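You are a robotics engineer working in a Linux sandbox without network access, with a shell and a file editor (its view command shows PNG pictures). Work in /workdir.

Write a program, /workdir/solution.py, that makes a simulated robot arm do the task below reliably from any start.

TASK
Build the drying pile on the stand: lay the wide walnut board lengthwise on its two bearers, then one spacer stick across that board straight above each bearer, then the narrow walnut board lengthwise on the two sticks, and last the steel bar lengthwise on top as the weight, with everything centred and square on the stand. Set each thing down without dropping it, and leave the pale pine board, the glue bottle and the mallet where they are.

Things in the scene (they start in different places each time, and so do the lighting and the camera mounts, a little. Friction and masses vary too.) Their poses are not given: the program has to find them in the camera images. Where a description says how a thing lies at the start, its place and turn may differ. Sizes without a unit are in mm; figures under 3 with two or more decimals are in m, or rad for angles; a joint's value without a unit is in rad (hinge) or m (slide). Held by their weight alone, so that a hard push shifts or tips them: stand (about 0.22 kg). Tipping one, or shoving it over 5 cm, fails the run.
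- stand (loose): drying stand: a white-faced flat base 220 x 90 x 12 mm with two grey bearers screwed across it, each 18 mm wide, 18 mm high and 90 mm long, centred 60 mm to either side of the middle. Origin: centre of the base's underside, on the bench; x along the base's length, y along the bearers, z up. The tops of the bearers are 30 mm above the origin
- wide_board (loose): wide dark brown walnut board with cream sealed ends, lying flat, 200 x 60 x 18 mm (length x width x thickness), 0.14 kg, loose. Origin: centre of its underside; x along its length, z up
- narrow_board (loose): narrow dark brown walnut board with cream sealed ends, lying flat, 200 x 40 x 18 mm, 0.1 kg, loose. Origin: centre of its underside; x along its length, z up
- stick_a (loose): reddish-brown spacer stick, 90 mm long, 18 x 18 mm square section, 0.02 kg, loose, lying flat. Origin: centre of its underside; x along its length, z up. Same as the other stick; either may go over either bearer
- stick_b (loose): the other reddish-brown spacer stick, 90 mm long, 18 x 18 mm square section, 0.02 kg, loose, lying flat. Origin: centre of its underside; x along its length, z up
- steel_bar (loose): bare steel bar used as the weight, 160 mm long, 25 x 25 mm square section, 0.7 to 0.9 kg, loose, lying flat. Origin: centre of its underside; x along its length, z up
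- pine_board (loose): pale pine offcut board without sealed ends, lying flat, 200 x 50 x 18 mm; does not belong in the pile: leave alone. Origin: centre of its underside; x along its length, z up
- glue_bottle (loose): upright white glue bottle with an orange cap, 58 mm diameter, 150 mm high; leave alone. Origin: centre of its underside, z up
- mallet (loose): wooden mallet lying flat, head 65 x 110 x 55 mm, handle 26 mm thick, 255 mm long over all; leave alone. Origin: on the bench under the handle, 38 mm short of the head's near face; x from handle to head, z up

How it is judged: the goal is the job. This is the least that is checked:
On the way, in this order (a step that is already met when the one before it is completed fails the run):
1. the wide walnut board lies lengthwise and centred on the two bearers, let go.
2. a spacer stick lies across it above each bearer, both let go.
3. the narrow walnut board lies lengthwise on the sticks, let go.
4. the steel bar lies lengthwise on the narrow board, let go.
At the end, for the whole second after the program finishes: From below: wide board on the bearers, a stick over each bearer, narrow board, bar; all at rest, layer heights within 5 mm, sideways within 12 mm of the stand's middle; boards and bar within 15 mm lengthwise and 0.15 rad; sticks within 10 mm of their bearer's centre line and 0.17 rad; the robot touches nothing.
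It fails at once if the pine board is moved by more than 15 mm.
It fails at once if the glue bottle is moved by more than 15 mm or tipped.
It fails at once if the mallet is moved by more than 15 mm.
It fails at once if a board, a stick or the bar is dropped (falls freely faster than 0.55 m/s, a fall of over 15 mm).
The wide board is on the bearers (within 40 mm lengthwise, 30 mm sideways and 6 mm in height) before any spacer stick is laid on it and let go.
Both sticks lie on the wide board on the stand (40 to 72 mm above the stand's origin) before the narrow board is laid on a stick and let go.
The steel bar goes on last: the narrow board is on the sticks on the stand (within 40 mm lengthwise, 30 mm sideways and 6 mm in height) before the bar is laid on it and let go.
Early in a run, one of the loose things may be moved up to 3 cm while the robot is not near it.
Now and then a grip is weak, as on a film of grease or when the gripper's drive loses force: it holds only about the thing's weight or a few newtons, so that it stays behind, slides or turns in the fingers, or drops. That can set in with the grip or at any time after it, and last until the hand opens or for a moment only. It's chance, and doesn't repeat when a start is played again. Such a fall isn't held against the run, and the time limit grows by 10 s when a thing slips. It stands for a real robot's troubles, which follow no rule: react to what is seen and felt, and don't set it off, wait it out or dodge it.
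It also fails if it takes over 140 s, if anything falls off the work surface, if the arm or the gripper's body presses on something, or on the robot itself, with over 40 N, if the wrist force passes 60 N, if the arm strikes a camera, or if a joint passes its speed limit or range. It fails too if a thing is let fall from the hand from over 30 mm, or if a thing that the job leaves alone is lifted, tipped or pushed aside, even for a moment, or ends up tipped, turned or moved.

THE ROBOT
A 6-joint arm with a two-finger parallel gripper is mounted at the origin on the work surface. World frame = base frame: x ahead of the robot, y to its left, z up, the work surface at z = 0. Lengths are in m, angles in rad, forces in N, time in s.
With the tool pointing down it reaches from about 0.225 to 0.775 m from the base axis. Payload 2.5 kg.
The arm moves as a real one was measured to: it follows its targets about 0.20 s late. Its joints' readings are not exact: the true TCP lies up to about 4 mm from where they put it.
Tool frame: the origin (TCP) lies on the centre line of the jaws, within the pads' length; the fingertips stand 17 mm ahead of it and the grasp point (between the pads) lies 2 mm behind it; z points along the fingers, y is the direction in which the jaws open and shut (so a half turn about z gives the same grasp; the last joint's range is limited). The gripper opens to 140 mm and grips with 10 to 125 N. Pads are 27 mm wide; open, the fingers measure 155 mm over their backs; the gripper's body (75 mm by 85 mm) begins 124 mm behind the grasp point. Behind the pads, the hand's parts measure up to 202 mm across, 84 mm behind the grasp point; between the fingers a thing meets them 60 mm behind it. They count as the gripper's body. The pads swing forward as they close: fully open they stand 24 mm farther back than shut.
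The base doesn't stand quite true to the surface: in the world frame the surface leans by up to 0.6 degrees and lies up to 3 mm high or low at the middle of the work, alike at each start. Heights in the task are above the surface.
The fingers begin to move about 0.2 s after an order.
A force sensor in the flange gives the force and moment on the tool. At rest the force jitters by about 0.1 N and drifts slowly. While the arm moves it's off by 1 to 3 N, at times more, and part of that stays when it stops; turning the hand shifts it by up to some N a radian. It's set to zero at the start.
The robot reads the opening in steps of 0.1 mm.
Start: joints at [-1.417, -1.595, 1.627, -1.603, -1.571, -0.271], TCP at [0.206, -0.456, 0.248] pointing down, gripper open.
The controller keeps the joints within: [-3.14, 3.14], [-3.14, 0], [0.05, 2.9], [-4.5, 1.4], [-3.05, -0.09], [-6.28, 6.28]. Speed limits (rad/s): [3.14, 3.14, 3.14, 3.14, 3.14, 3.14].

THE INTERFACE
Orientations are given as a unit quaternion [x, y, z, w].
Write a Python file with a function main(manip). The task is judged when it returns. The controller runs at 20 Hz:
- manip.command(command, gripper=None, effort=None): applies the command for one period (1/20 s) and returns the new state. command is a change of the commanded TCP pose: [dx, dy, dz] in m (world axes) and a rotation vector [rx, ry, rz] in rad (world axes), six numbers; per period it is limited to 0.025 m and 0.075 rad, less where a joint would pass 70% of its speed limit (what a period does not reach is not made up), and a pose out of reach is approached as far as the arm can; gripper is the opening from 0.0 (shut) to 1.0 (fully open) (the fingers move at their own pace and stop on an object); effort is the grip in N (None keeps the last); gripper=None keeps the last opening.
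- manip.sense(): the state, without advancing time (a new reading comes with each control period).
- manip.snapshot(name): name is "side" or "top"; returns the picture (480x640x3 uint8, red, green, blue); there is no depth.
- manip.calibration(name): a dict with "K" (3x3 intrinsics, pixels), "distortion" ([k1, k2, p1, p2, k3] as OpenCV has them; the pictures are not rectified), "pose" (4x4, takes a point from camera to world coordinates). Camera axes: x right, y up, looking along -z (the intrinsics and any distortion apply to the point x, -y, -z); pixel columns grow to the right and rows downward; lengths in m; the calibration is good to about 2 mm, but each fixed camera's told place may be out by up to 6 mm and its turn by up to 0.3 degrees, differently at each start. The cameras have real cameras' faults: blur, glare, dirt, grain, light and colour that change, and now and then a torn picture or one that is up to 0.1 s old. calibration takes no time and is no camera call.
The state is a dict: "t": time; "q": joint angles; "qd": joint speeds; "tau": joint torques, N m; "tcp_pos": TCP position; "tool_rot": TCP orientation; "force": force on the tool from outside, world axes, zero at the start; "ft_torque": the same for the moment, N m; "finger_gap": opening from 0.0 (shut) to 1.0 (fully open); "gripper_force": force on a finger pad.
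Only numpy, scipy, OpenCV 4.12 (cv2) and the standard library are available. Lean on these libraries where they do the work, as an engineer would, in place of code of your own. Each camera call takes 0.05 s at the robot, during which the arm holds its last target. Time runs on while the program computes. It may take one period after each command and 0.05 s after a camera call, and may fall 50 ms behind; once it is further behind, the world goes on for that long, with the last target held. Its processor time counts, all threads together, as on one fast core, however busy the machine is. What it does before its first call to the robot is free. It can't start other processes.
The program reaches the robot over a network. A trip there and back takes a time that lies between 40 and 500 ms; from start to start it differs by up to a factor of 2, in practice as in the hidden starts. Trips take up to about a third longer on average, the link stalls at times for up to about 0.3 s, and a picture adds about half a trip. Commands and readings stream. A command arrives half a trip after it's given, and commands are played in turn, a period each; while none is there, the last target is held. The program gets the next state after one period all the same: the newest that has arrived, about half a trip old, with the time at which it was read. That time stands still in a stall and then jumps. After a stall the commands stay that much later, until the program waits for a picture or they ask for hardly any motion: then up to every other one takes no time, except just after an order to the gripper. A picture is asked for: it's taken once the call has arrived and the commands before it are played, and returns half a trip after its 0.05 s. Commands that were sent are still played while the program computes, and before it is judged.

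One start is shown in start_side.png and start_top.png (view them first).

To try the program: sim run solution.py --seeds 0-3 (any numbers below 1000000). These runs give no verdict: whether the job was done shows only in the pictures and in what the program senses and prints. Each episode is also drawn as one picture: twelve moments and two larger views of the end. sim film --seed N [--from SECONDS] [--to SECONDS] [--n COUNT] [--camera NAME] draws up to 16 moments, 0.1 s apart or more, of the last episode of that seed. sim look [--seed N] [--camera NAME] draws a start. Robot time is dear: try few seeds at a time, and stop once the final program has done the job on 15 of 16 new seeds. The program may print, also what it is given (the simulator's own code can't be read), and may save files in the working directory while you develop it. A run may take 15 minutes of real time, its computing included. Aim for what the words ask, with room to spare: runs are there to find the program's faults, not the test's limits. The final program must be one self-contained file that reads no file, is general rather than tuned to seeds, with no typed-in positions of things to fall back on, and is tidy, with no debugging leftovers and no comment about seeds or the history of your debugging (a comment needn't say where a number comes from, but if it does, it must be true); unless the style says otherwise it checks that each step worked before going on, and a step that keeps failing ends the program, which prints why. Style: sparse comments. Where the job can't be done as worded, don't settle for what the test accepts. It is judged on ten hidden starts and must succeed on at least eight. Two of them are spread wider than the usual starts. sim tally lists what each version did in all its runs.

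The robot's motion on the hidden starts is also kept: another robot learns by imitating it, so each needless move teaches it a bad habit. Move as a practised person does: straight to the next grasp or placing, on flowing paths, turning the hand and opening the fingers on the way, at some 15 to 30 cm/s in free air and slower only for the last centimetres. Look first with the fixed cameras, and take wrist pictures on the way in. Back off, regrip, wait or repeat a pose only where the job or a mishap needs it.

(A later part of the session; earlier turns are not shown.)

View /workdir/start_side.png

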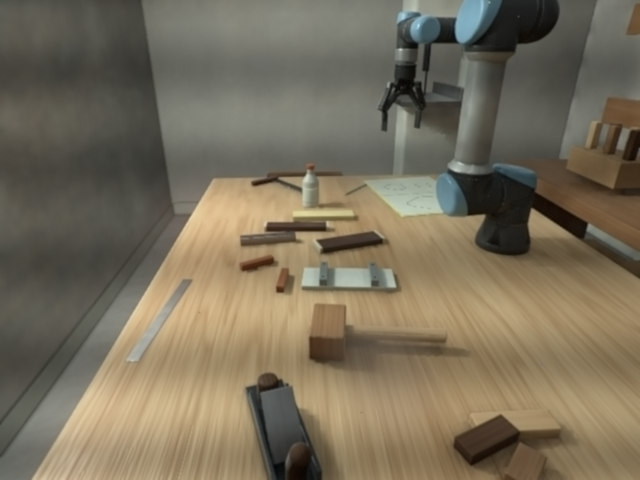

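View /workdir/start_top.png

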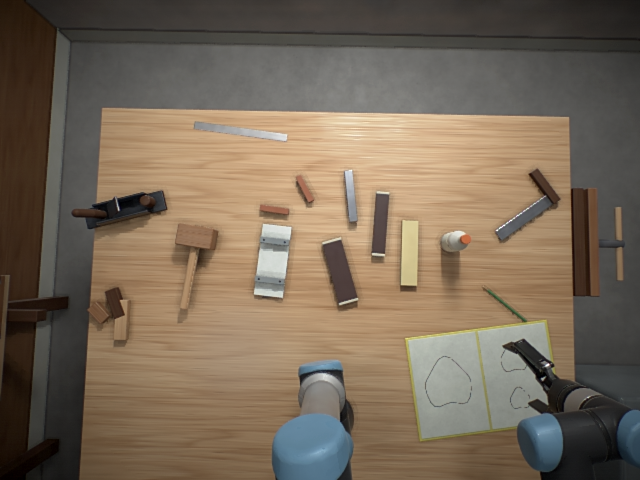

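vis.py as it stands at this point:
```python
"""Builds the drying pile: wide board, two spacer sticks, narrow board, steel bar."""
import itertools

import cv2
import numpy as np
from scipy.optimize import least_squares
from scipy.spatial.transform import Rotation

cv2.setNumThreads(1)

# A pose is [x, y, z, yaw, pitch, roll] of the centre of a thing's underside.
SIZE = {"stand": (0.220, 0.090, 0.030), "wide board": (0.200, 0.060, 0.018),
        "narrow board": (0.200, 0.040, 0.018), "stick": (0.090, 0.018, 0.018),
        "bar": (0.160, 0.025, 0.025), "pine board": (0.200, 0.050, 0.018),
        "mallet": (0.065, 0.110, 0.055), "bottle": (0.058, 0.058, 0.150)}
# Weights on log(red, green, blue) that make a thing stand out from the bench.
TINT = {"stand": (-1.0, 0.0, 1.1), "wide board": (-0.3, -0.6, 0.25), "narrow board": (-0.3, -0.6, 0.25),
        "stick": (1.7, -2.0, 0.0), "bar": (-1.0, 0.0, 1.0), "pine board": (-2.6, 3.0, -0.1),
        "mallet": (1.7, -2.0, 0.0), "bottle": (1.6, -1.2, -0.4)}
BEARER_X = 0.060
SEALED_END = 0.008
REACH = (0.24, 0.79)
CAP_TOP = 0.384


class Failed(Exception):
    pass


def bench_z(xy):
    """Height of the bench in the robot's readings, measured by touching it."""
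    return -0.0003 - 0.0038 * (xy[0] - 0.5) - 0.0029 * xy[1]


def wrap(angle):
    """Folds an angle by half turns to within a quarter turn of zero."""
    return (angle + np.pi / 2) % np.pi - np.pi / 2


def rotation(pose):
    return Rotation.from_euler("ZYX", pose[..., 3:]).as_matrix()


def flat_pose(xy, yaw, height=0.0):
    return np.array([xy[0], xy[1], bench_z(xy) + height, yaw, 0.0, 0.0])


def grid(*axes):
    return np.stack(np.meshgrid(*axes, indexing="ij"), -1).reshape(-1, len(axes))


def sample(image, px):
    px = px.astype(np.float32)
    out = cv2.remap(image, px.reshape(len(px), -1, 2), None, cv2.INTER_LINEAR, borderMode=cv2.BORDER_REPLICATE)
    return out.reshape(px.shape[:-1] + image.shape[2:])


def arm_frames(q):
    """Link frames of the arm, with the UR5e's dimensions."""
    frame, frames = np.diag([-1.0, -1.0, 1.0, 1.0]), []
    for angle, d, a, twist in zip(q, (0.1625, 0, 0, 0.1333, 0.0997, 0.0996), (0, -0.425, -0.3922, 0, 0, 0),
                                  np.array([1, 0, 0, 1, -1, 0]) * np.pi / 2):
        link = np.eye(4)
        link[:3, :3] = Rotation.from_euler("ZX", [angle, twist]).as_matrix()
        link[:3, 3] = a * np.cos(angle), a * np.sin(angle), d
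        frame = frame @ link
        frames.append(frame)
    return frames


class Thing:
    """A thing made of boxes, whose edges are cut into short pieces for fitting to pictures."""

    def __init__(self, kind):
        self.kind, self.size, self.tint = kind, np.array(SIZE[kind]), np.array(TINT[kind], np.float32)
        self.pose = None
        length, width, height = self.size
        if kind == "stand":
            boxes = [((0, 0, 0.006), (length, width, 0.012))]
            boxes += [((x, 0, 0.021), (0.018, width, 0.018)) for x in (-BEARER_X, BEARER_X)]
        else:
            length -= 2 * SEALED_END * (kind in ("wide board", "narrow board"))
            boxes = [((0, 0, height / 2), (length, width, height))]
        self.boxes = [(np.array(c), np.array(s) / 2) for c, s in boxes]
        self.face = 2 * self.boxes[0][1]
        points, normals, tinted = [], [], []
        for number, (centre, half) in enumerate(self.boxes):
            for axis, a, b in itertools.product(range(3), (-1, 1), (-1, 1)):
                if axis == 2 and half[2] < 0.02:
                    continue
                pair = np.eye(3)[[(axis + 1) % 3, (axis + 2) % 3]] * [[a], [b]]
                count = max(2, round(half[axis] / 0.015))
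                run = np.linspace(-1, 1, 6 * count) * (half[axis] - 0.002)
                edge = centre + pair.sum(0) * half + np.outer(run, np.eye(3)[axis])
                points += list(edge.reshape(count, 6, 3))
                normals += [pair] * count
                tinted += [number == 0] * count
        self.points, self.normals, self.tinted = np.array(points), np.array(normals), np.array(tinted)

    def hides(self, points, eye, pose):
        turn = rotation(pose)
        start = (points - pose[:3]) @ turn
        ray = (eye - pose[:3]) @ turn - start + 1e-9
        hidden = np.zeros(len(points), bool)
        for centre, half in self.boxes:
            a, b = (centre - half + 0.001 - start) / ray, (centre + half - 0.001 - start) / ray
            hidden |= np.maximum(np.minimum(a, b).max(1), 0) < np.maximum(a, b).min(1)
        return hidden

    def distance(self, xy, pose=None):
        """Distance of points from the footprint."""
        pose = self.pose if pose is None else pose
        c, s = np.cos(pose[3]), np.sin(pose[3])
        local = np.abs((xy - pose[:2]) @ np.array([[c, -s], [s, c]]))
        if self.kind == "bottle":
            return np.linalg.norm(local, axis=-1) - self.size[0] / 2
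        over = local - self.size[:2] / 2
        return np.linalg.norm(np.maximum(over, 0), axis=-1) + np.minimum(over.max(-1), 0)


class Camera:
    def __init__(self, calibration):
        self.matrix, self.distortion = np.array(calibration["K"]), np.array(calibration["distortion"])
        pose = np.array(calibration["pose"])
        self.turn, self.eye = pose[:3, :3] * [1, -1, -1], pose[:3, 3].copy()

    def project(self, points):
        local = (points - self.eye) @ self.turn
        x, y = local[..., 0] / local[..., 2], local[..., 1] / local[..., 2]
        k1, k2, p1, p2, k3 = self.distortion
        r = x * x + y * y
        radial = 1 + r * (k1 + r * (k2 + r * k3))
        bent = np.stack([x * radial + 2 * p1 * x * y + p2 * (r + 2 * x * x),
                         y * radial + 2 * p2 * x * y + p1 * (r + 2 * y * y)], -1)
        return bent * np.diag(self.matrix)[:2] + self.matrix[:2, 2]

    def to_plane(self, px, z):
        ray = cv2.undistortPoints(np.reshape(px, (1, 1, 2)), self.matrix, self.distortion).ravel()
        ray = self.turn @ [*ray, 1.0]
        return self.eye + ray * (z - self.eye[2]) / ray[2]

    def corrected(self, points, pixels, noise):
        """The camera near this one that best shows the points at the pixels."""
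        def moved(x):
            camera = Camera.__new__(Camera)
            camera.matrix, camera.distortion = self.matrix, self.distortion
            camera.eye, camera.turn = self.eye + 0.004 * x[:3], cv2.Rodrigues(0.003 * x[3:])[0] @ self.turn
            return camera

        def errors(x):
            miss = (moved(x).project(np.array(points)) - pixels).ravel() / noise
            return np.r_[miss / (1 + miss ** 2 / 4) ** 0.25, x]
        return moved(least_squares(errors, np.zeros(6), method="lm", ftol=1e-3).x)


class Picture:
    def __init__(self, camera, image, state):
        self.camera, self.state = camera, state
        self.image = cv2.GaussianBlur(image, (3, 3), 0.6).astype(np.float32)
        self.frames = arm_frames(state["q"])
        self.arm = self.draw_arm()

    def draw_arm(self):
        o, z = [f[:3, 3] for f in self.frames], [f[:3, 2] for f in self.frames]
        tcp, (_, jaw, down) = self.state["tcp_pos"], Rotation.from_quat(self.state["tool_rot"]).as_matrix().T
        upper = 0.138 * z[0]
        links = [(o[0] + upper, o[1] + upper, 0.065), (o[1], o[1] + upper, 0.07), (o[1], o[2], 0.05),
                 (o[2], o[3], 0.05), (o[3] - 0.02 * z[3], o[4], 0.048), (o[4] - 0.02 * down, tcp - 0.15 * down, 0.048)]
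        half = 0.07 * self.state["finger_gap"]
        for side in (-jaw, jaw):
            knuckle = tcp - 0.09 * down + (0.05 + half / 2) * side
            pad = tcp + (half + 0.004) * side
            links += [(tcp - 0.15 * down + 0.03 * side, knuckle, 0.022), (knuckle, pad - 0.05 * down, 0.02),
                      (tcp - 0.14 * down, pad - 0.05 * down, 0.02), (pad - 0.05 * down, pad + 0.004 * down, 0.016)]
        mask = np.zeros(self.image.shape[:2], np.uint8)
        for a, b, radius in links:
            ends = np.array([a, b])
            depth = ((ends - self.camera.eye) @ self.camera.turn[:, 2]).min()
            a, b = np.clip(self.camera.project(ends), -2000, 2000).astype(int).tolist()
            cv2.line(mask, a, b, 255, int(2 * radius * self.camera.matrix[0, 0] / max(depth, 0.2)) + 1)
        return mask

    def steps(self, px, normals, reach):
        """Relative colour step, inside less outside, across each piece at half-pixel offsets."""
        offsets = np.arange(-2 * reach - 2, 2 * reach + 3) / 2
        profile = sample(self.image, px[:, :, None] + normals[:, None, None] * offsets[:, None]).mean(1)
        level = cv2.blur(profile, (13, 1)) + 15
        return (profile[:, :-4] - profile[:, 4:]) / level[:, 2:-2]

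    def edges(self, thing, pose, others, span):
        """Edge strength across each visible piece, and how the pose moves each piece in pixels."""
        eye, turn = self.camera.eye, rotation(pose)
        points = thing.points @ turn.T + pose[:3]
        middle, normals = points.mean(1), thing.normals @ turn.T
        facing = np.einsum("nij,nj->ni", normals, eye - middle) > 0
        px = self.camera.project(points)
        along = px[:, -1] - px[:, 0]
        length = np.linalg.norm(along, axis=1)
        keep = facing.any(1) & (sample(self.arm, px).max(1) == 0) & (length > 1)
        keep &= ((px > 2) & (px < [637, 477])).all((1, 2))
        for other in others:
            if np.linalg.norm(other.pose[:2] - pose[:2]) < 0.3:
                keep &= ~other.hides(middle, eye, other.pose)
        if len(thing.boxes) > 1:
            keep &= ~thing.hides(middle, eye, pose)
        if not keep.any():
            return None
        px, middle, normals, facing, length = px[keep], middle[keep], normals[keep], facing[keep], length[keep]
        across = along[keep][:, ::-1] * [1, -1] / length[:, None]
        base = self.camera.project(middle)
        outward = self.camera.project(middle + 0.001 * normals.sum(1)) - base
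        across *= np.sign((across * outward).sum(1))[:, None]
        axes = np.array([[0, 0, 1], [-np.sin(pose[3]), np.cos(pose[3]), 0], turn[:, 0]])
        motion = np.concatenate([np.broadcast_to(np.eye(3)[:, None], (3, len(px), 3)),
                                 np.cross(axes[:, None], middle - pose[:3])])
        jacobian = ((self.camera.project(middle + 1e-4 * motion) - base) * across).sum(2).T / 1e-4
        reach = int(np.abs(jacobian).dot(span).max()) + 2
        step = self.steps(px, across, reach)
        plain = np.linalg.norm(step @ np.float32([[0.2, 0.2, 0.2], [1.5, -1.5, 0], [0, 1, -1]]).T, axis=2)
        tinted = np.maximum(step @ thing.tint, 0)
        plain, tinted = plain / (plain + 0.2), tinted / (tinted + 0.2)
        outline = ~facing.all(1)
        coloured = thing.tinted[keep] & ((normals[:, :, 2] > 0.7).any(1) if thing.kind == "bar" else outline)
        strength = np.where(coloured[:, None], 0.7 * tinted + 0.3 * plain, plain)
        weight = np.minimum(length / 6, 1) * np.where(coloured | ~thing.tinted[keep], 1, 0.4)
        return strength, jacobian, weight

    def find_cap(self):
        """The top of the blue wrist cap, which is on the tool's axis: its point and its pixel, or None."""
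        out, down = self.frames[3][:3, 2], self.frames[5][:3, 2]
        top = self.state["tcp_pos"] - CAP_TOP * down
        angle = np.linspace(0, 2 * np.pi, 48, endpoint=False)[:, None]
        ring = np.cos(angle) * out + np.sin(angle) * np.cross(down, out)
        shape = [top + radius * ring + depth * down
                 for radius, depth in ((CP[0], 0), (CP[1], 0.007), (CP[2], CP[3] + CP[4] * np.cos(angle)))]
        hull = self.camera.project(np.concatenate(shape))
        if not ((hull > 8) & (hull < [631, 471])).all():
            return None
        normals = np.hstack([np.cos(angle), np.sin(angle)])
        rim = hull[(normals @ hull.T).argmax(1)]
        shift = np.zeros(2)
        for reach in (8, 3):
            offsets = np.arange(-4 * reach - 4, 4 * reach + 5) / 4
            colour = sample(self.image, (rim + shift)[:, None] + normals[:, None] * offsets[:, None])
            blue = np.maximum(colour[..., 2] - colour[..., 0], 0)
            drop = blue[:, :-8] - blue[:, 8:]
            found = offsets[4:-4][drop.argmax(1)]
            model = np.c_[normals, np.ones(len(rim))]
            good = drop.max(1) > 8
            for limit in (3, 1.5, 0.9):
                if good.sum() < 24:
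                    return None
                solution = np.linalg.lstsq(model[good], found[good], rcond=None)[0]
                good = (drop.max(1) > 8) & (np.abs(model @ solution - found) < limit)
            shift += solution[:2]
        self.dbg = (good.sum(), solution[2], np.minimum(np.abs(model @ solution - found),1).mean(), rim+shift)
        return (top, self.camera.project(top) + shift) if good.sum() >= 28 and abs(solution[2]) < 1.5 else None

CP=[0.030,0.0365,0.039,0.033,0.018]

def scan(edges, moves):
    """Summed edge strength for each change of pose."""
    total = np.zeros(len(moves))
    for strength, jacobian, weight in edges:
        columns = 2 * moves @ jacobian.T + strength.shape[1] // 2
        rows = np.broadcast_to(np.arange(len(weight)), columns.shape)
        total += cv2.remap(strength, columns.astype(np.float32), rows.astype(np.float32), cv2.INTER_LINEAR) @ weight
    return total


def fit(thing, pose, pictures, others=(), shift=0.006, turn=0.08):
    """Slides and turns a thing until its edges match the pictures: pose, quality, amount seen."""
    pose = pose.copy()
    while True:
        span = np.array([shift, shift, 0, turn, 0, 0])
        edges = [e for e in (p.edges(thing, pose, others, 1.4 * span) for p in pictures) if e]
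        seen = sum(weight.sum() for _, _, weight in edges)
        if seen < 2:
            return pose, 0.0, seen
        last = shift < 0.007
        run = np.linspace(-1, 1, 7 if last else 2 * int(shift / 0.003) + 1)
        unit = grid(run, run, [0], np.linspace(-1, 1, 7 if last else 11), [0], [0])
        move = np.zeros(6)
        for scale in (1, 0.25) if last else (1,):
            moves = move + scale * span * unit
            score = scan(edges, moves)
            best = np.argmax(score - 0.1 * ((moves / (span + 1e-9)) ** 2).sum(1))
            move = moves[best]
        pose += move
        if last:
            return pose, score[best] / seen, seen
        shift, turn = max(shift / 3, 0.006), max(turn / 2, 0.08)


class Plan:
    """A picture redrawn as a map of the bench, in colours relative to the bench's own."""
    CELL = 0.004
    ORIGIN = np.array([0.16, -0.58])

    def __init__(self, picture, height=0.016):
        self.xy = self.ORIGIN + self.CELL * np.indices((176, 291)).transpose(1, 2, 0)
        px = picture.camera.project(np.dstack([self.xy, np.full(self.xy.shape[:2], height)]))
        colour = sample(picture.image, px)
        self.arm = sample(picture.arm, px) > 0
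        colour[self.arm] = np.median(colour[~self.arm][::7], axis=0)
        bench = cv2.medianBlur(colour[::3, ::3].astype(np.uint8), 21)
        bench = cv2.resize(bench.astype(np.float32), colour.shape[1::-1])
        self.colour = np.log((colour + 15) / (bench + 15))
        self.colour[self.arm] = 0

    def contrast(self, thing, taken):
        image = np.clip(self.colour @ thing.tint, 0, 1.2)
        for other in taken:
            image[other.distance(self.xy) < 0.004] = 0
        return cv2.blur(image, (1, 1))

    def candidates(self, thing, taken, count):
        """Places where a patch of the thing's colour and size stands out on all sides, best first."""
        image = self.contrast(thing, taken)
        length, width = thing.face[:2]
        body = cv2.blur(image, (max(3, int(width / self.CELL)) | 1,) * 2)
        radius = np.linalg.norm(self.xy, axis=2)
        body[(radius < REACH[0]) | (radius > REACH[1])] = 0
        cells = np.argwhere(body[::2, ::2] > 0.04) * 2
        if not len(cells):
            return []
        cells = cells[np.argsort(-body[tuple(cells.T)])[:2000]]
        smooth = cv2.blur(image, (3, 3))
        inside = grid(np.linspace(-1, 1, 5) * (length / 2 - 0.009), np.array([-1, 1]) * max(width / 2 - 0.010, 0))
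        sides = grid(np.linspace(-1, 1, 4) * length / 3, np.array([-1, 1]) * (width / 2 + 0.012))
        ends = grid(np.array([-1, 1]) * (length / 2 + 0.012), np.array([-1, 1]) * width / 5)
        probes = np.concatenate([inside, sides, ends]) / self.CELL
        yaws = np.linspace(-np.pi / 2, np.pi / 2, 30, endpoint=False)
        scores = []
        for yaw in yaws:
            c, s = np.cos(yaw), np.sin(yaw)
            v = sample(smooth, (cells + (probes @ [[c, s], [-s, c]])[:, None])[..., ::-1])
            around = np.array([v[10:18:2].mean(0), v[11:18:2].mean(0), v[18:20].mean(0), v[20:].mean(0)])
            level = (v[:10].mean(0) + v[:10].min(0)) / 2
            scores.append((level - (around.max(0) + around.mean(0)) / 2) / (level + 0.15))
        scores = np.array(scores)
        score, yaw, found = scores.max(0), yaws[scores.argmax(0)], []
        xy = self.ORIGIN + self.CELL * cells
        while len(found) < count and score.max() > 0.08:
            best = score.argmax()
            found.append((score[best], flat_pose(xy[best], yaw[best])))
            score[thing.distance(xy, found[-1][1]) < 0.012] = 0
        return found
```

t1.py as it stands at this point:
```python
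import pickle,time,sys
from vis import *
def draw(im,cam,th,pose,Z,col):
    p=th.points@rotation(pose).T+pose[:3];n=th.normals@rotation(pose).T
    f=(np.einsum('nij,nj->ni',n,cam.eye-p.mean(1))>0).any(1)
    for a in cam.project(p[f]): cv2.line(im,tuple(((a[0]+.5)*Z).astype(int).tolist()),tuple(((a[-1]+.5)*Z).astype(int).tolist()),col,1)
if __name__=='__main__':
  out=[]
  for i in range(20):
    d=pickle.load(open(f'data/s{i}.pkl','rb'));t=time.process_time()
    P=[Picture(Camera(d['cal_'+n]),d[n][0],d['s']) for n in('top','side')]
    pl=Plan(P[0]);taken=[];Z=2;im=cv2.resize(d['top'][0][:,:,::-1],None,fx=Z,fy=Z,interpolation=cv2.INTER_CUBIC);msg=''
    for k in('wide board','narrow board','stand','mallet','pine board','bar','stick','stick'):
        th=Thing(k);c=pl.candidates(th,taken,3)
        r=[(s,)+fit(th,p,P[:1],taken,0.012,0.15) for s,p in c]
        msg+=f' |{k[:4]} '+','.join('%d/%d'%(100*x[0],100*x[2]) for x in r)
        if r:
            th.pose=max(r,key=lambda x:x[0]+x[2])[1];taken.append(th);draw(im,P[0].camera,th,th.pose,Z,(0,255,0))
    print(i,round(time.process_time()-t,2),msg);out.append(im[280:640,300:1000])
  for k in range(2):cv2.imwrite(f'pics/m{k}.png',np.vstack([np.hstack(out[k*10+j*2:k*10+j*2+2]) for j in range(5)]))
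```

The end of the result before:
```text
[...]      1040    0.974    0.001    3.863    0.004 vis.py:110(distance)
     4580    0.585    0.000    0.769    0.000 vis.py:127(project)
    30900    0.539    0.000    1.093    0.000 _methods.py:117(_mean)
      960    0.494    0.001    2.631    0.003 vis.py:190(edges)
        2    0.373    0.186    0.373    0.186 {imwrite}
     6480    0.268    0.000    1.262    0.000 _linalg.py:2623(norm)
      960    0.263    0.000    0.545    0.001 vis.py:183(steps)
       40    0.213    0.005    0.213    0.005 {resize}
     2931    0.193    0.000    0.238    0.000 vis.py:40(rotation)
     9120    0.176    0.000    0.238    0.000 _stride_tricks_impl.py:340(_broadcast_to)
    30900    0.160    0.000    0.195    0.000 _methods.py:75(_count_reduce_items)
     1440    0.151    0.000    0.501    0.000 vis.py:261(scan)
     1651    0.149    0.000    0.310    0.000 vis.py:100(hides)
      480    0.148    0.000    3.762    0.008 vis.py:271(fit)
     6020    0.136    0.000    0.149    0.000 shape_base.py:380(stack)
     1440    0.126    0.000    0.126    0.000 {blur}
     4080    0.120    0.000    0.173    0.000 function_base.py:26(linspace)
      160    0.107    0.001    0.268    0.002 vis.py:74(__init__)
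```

```bash
cd /workdir; python3 - <<'E'
s=open('vis.py').read()
s=s[:s.index('class Plan:')]
s=s.replace('''from scipy.optimize import least_squares
''','''from scipy.optimize import least_squares, linprog
''')
a=s.index('# A pose is');b=s.index('class Failed')
s=s[:a]+'''# A pose is [x, y, z, yaw, pitch, roll]: of the centre of a thing's underside, or of the TCP.
SIZE = {"stand": (0.220, 0.090, 0.030), "wide board": (0.200, 0.060, 0.018),
        "narrow board": (0.200, 0.040, 0.018), "stick": (0.090, 0.018, 0.018),
        "bar": (0.160, 0.025, 0.025), "pine board": (0.200, 0.050, 0.018),
        "mallet": (0.110, 0.065, 0.055), "bottle": (0.058, 0.058, 0.150)}
# Weights on log(red, green, blue) that make a thing, but not its shadow, stand out from the bench.
WALNUT, REDDISH, STEEL, DARK = (0.0, -1.85, 1.5), (2.0, -2.75, 0.8), (-1.0, 0.0, 1.0), (-0.3, -0.4, 0.0)
TINT = {"stand": (-1.0, 0.0, 1.1), "wide board": WALNUT, "narrow board": WALNUT, "stick": REDDISH, "bar": STEEL,
        "pine board": (-2.0, 2.6, -0.1), "mallet": (1.7, -2.0, 0.0), "bottle": (1.6, -1.2, -0.4)}
BEARER_X = 0.060
SEALED_END = 0.008
REACH = (0.25, 0.79)
CAP_TOP = 0.384

PERIOD = 0.05
SPEED, CLIMB, SPIN = 0.29, 0.20, 1.3
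FULL_OPENING = 0.140
TIP, TIP_CLEARANCE = 0.017, 0.004
# The grip is light enough for a part to slide in the pads before a set-down overloads the wrist.
GRIP, BAR_GRIP = 16.0, 24.0
TRIES = 4


class Mishap(Exception):
    """A step went wrong but can be tried again."""


'''+s[b:]
s=s.replace('''class Failed(Exception):
    pass''','''class Failed(Exception):
    """The job can't go on."""''')
a=s.index('    def distance(');b=s.index('class Camera')
s=s[:a]+'''    def local(self, xy, pose=None):
        pose = self.pose if pose is None else pose
        c, s = np.cos(pose[3]), np.sin(pose[3])
        dx, dy = xy[..., 0] - pose[0], xy[..., 1] - pose[1]
        return c * dx + s * dy, c * dy - s * dx

    def distance(self, xy, pose=None):
        """Distance of points from the footprint, negative inside it."""
        x, y = self.local(xy, pose)
        if self.kind == "bottle":
            return np.hypot(x, y) - self.size[0] / 2
        x, y = np.abs(x) - self.size[0] / 2, np.abs(y) - self.size[1] / 2
        return np.hypot(np.maximum(x, 0), np.maximum(y, 0)) + np.minimum(np.maximum(x, y), 0)

    def top(self, xy):
        """Height of the upper face over points of the footprint."""
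        x, y = self.local(xy)
        if self.kind == "stand":
            return self.pose[2] + np.where(np.abs(np.abs(x) - BEARER_X) < 0.009, 0.030, 0.012)
        x, y = np.clip(x, -self.size[0] / 2, self.size[0] / 2), np.clip(y, -self.size[1] / 2, self.size[1] / 2)
        return self.pose[2] + self.size[2] - x * np.tan(self.pose[4]) + y * np.tan(self.pose[5])

    def underside(self, spacing=0.01):
        return grid(*(np.linspace(-s / 2, s / 2, int(s / spacing) + 2) for s in self.size[:2]), [0.0])

    def footprint(self, pose):
        return (self.underside() @ rotation(pose).T + pose[:3])[:, :2]

    def overlaps(self, pose, other, other_pose, depth=0.004):
        return (np.linalg.norm(pose[:2] - other_pose[:2]) < 0.24
                and other.distance(self.footprint(pose), other_pose).min() < -depth)

    def resting(self, pose, supports):
        """The pose in which this thing would lie at that place, on the bench or on other things."""
        pose = flat_pose(pose[:2], pose[3])
        points = self.underside(0.005)
        floor = surface((points @ rotation(pose).T + pose[:3])[:, :2], supports, -0.001)
        if np.ptp(floor) > 0.005:
            plane = np.c_[np.ones(len(points)), points[:, :2]]
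            pose[2], along, across = linprog([1, 0, 0], -plane, -floor, bounds=[(-1, 1)] * 3).x
            pose[4:] = -np.arctan(along), np.arctan(across) * (self.size[1] > self.size[2])
        return pose


def surface(xy, things, margin):
    """Height of the highest thing, or of the bench, within a margin of each point."""
    height = bench_z(np.moveaxis(xy, -1, 0))
    for thing in things:
        height = np.where(thing.distance(xy) < margin, np.maximum(height, thing.top(xy)), height)
    return height


'''+s[b:]
s=s.replace("        self.dbg = (good.sum(), solution[2], np.minimum(np.abs(model @ solution - found),1).mean(), rim+shift)\n","        self.dbg = (good.sum(), solution[2], np.minimum(np.abs(model @ solution - found),1).mean(), rim+shift)\n")
a=s.index('def fit(')
s=s[:a]+'''def fit(thing, pose, pictures, others=(), shifts=(0.006,)):
    """Slides and turns a thing until its edges match the pictures: pose, quality, amount seen."""
    pose = pose.copy()
    for shift in shifts:
        span = np.array([shift, shift, 0, min(shift / thing.size[0] * 2, 0.4), 0, 0])
        edges = [e for e in (p.edges(thing, pose, others, span) for p in pictures) if e]
        seen = sum(weight.sum() for _, _, weight in edges)
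        if seen < 2:
            return pose, 0.0, seen
        run = np.linspace(-1, 1, 2 * max(int(shift / 0.004), 2) + 1)
        unit = grid(run, run, [0], np.linspace(-1, 1, min(len(run) + 2, 11)), [0], [0])
        move = np.zeros(6)
        for scale in (1, 0.3, 0.1) if shift < 0.008 else (1,):
            moves = move + scale * span * unit
            score = scan(edges, moves)
            best = np.argmax(score - 0.05 * ((moves / (span + 1e-9)) ** 2).sum(1))
            move = moves[best]
        pose += move
    return pose, score[best] / seen, seen


class Plan:
    """A picture redrawn as a map of the bench, in colours relative to the bench's own."""
    CELL = 0.004
    ORIGIN = np.array([0.16, -0.58])
    XY = ORIGIN + CELL * np.indices((176, 291)).transpose(1, 2, 0)
    REACHED = (np.hypot(*XY.T).T > REACH[0]) & (np.hypot(*XY.T).T < REACH[1])
    HEIGHT = 0.016

    def __init__(self, picture):
        self.camera = picture.camera
        px = self.camera.project(np.dstack([self.XY, np.full(self.XY.shape[:2], self.HEIGHT)]))
        colour, arm = sample(picture.image, px), sample(picture.arm, px) > 0
        colour[arm] = np.median(colour[~arm][::7], axis=0)
        bench = cv2.medianBlur(colour[::3, ::3].astype(np.uint8), 21)
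        self.colour = np.log((colour + 15) / (cv2.resize(bench, colour.shape[1::-1]) + np.float32(15)))
        self.colour[arm] = 0

    def raised(self, pose, height):
        """Where a thing seen on the map really is, if its upper face is at that height."""
        xy = self.camera.to_plane(self.camera.project(np.r_[pose[:2], self.HEIGHT]), height)[:2]
        return flat_pose(xy, pose[3])

    def candidates(self, thing, tint, count, taken=()):
        """Places where a patch of the thing's size and that tint stands out on all sides, best first."""
        image = np.clip(self.colour @ np.float32(tint), 0, 1.2)
        for other in taken:
            image[other.distance(self.XY) < 0.004] = 0
        length, width = thing.face[:2]
        size = max(3, int(width / self.CELL)) | 1
        body = cv2.blur(image, (size, size))
        ridge = (body - cv2.blur(image, (2 * size + 3,) * 2)) * self.REACHED
        ridge[ridge < 0.55 * cv2.dilate(ridge, np.ones((size, size)))] = 0
        stride = 1 + (size > 5)
        cells = np.argwhere(ridge[::stride, ::stride] > 0.012) * stride
        cells = cells[np.argsort(-ridge[tuple(cells.T)])[:700]]
        if not len(cells):
            return []
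        inside = grid(np.linspace(-1, 1, 5) * (length / 2 - 0.009), np.array([-1, 1]) * max(width / 2 - 0.011, 0))
        sides = grid(np.linspace(-1, 1, 4) * length / 3, np.array([-1, 1]) * (width / 2 + 0.013))
        ends = grid(np.array([-1, 1]) * (length / 2 + 0.013), np.array([-1, 1]) * width / 5)
        yaws = np.linspace(-np.pi / 2, np.pi / 2, 24, endpoint=False)
        probes = (np.concatenate([inside, sides, ends]) @ [1, 1j])[:, None] * np.exp(1j * yaws) / self.CELL
        probes = np.float32(np.stack([probes.imag, probes.real], -1)).reshape(-1, 1, 2)
        v = sample(cv2.blur(image, (3, 3)), probes + np.float32(cells[:, ::-1])).reshape(-1, len(yaws), len(cells))
        around = np.array([v[10:18:2].mean(0), v[11:18:2].mean(0), v[18:20].mean(0), v[20:].mean(0)])
        level = (v[:10].mean(0) + v[:10].min(0)) / 2
        scores = (level - (around.max(0) + around.mean(0)) / 2) / (level + 0.15)
        score, yaw, xy, found = scores.max(0), yaws[scores.argmax(0)], self.ORIGIN + self.CELL * cells, []
        while len(found) < count and score.max() > 0.08:
            best = score.argmax()
            pose = flat_pose(xy[best], yaw[best])
            found.append((score[best], self.raised(pose, thing.face[2])))
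            score[thing.distance(xy, pose) < 0.012] = 0
        return found


def find_bottle(pictures, near=None):
    """Finds the bottle by its orange cap: a spot at the cap's height that both cameras see."""
    xy = Plan.XY if near is None else near[:2] + Plan.CELL * (np.indices((41, 41)).transpose(1, 2, 0) - 20)
    points = np.dstack([xy, np.full(xy.shape[:2], 0.143)])
    spots = []
    for picture in pictures:
        px = picture.camera.project(points)
        orange = np.log(sample(picture.image, px) + 15) @ np.float32(TINT["bottle"])
        spots.append(cv2.blur(orange - np.median(orange), (3, 3)) * (sample(picture.arm, px) == 0))
    ring = cv2.circle(np.zeros((15, 15), np.uint8), (7, 7), 7, 1)
    score = spots[0] - cv2.dilate(spots[0], ring).clip(0) + 0.5 * cv2.dilate(spots[1], np.ones((5, 5))).clip(0, 0.4)
    if near is not None:
        score[np.linalg.norm(xy - near[:2], axis=2) > 0.04] = 0
    score = cv2.blur(score, (3, 3))
    best = np.unravel_index(score.argmax(), score.shape)
    return flat_pose(xy[best], 0.0), score[best]


class Scene:
    """Where everything is, kept up to date from the two cameras."""
    SURE = 0.36

    def __init__(self, manip):
        self.manip = manip
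        self.told_top = self.top = Camera(manip.calibration("top"))
        self.side = Camera(manip.calibration("side"))
        self.caps, self.pictures = [], []
        self.parts = [Thing(kind) for kind in ("wide board", "stick", "stick", "narrow board", "bar")]
        self.stand, self.pine, self.mallet, self.bottle = map(Thing, ("stand", "pine board", "mallet", "bottle"))
        self.things = [*self.parts, self.stand, self.pine, self.mallet, self.bottle]

    def known(self, *but):
        return [t for t in self.things if t.pose is not None and t not in but]

    def look(self):
        side = Picture(self.side, self.manip.snapshot("side"), self.manip.sense())
        top = Picture(self.top, self.manip.snapshot("top"), self.manip.sense())
        cap = top.find_cap()
        if cap:
            self.caps.append((*cap, 0.7 + 8 * np.abs(top.state["qd"][:3]).max()))
            self.recalibrate()
        top.camera, side.camera = self.top, self.side
        self.pictures = [top, side]

    def recalibrate(self):
        """Corrects the top camera from where it saw the wrist; the side camera and the poses follow it."""
        points, pixels, noise = map(np.array, zip(*self.caps))
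        old, self.top = self.top, self.told_top.corrected(points, pixels, noise.repeat(2))

        def moved(point):
            return self.top.to_plane(old.project(point), point[2])
        for thing in self.known():
            ahead = moved(thing.pose[:3] + 0.1 * np.array([np.cos(thing.pose[3]), np.sin(thing.pose[3]), 0]))
            thing.pose[:3] = moved(thing.pose[:3])
            thing.pose[3] += wrap(np.arctan2(*(ahead - thing.pose[:3])[1::-1]) - thing.pose[3])
        marks = grid([0.35, 0.7], [-0.3, 0.0, 0.3], [0.02])
        self.side = self.side.corrected([moved(m) for m in marks], self.side.project(marks), 0.05)

    def align_side(self, found):
        """Corrects the side camera so that it agrees with the top one about the things found."""
        side = self.pictures[1]
        run = np.linspace(-0.018, 0.018, 25)
        moves = grid(run, [0], run, [0], [0], [0])
        edges = [(side.edges(thing, pose, (), moves[-1]), pose) for thing, pose in found]
        scores = [(scan([e], moves), pose) for e, pose in edges if e]
        common = moves[sum(score for score, _ in scores).argmax()]
        near = np.linalg.norm(moves - common, axis=1) < 0.006
        points = np.array([pose[:3] for _, pose in scores])
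        shifts = np.array([moves[near][score[near].argmax(), :3] for score, _ in scores])
        self.side = side.camera = self.side.corrected(points, self.side.project(points + shifts), 0.5)

    def survey(self):
        """Finds everything on the bench. Returns what is needed but wasn't found."""
        for thing in self.things:
            thing.pose = None
        self.look()
        plan, options = Plan(self.pictures[0]), {}
        wanted = [self.stand, self.parts[0], self.parts[3], self.parts[4], self.parts[1], self.pine, self.mallet]
        for thing in wanted:
            found = plan.candidates(thing, thing.tint, 4)
            least = 0.6 * found[min(len(found), 1 + (thing.kind == "stick")) - 1][0] if found else 0
            options[thing.kind] = [(score, fit(thing, pose, self.pictures[:1], (), (0.012, 0.006)))
                                   for score, pose in found if score >= least]
        found = [(thing, max(options[thing.kind], key=lambda o: o[1][1])[1][0])
                 for thing in wanted[:-1] if options[thing.kind]]
        if len(found) < 3:
            return wanted[:5]
        self.align_side(found)
        ranked = []
        for thing in wanted:
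            for score, (pose, quality, _) in options[thing.kind]:
                pose, both, _ = fit(thing, pose, self.pictures, (), (0.003,))
                if min(quality, both) > self.SURE - 0.1 * (thing is self.mallet):
                    ranked.append((both + 0.2 * score, thing.kind, pose))
        for _, kind, pose in sorted(ranked, key=lambda r: -r[0]):
            thing = next((t for t in self.things if t.kind == kind and t.pose is None), None)
            if thing and self.free(thing, pose):
                thing.pose = pose
        for thing in [*wanted, self.parts[2]]:
            if thing.pose is None:
                self.search(thing, [plan, Plan(self.pictures[1])])
        pose, score = find_bottle(self.pictures)
        self.bottle.pose = pose if score > 0.15 else None
        return [t for t in (*self.parts, self.stand, self.bottle) if t.pose is None]

    def free(self, thing, pose):
        """Whether the thing would fit there without passing through another."""
        return not any(abs(t.pose[2] - pose[2]) < 0.006 and thing.overlaps(pose, t, t.pose) for t in self.known(thing))

    def search(self, thing, plans):
        """Looks everywhere for one thing, which may have come to rest on or against others."""
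        others, best = self.known(thing), (self.SURE - 0.04, None)
        for plan, tint in itertools.product(plans, (thing.tint, DARK)):
            for _, pose in plan.candidates(thing, tint, 2, others):
                shifts = (0.012, 0.006) if plan.camera is self.top else (0.024, 0.012, 0.006)
                pose, quality, seen = fit(thing, pose, self.pictures, others, shifts)
                if quality > best[0] and seen > 6 and self.free(thing, pose):
                    best = quality, pose
        thing.pose = best[1]

    def track(self, thing):
        """Checks a thing against the last pictures: "still", "moved", "hidden" or "gone"."""
        others = self.known(thing, self.bottle)
        _, quality, seen = fit(thing, thing.pose, self.pictures, others, (0.001,))
        pose, better, more = fit(thing, thing.pose, self.pictures, others, (0.032, 0.028, 0.006))
        change = np.abs(thing.footprint(pose) - thing.footprint(thing.pose)).max()
        enough = 30 * thing.size[0] + 3
        self.dbg = (thing.kind, round(quality,2), round(seen,1), round(better,2), round(more,1), ((pose-thing.pose)[[0,1,3]]*1000).round(1))
        if change > 0.003 and better > max(quality + 0.04, self.SURE) and more > enough and self.free(thing, pose):
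            thing.pose = pose
            return "moved"
        return "hidden" if seen < enough else "still" if quality > 0.6 * self.SURE else "gone"
'''
open('vis.py','w').write(s)
E
cat > t1.py <<'E'
import pickle,time,sys
from vis import *
def draw(im,cam,th,pose,Z,col):
    p=th.points@rotation(pose).T+pose[:3];n=th.normals@rotation(pose).T
    f=(np.einsum('nij,nj->ni',n,cam.eye-p.mean(1))>0).any(1)
    for a in cam.project(p[f]): cv2.line(im,tuple(((a[0]+.5)*Z).astype(int).tolist()),tuple(((a[-1]+.5)*Z).astype(int).tolist()),col,1)
class M:
    def __init__(s,d,j=0):s.d=d;s.j=j
    def calibration(s,n):return s.d['cal_'+n]
    def snapshot(s,n):return s.d[n][s.j]
    def sense(s):return s.d['s']
if __name__=='__main__':
  out=[];out2=[]
  for i in range(20):
    d=pickle.load(open(f'data/s{i}.pkl','rb'));t=time.process_time()
    S=Scene(M(d));miss=S.survey();t=time.process_time()-t
    S2=Scene(M(d,1));S2.survey()
    df=[min([np.abs(a.pose-b.pose)[:2].max() for b in S2.known() if b.kind==a.kind]+[9]) for a in S.known()]
    q=[[fit(a,a.pose,[p],S.known(a),(.001,))[1] for p in S.pictures] for a in S.known(S.bottle)]
    print(i,round(t,2),[a.kind for a in S.things if a.pose is None],(np.array(df)*1000).round().astype(int),' '.join('%d/%d'%(a*100,b*100) for a,b in q),find_bottle(S.pictures)[1])
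    for n,c,o,Z in(('top',S.top,out,2),('side',S.side,out2,2)):
        im=cv2.resize(d[n][0][:,:,::-1],None,fx=Z,fy=Z,interpolation=cv2.INTER_CUBIC)
        for a in S.known():draw(im,c,a,a.pose,Z,(0,255,0))
        o.append(im[280:640,300:1000] if n=='top' else im[340:740,380:980])
  for k in range(2):
    cv2.imwrite(f'pics/m{k}.png',np.vstack([np.hstack(out[k*10+j*2:k*10+j*2+2]) for j in range(5)]))
  cv2.imwrite(f'pics/m2.png',np.vstack([np.hstack(out2[j*3+6:j*3+9]) for j in range(4)]))
E
OMP_NUM_THREADS=1 python3 t1.py
```

```text
0 0.86 [] [   0    0    0    0    0    0    0 9000    0] 54/40 53/41 45/34 37/42 42/28 43/33 66/30 33/29 0.45501664
1 0.58 ['mallet'] [0 0 0 0 0 0 0 0] 59/43 55/37 54/28 58/39 59/25 50/36 57/29 0.63055277
2 0.53 ['mallet'] [0 1 0 1 0 0 0 0] 58/39 54/41 53/41 58/43 60/19 51/35 55/18 0.5497979
3 0.53 ['mallet'] [0 0 0 0 0 0 0 4] 62/37 60/43 57/38 61/30 62/26 45/32 59/21 0.5990506
4 0.47 [] [0 0 0 0 0 1 0 0 0] 58/37 55/42 52/38 58/33 57/22 48/32 62/30 33/28 0.6062851
5 0.84 ['mallet'] [0 0 0 0 0 0 0 0] 60/41 58/46 57/44 57/43 52/25 39/26 57/28 0.74823415
6 0.53 ['mallet'] [0 1 1 0 0 0 0 0] 59/40 55/37 54/36 60/43 60/14 45/31 55/26 0.64397466
7 0.67 ['mallet'] [0 0 0 0 0 0 0 0] 58/40 56/42 54/43 59/41 62/27 54/32 58/29 0.4604529
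8 0.27 [] [0 0 0 0 0 0 0 1 0] 59/41 53/39 51/33 62/35 59/21 50/32 56/21 30/24 0.50429434
9 0.83 ['mallet'] [  0   0   1  10   0   0   0 900] 53/37 49/40 46/41 37/39 51/26 40/31 46/29 0.19716749
10 0.32 [] [0 1 1 0 0 0 0 0 0] 57/38 51/35 52/34 61/42 60/20 50/33 61/24 43/31 0.6202451
11 1.13 ['mallet'] [   0    1    1    0 9000    0    0    0] 49/35 49/41 47/31 35/41 45/21 37/32 50/22 0.22196856
12 0.33 [] [0 0 0 0 0 0 0 1 4] 58/31 50/32 53/27 59/35 57/29 44/29 66/30 37/34 0.18701296
13 0.7 ['mallet'] [0 1 1 0 0 0 0 0] 56/41 53/40 50/39 57/42 59/30 49/34 59/27 0.540453
14 0.33 [] [   1    0    0    0    0    0    0 9000    0] 55/46 53/38 50/37 49/43 52/29 49/32 60/30 34/27 0.58321244
15 0.3 [] [0 1 0 0 0 0 0 0 0] 49/24 56/42 50/38 57/43 60/36 49/30 60/31 38/33 0.44562575
16 0.67 ['mallet'] [0 1 2 1 0 0 0 4] 60/40 56/39 56/29 56/38 58/27 51/30 65/29 0.31804055
17 0.54 ['mallet'] [0 0 0 0 1 0 1 0] 55/40 56/39 57/36 62/38 58/25 47/32 61/27 0.7424321
18 0.58 ['mallet'] [1 0 0 0 0 0 0 0] 51/39 56/41 50/38 54/38 55/15 44/33 62/33 0.30669457
19 0.43 [] [0 0 0 0 0 0 0 0 0] 57/43 51/42 45/44 57/38 58/30 50/29 65/31 36/31 0.22339566
```

View /workdir/pics/m0.png

View /workdir/pics/m2.png

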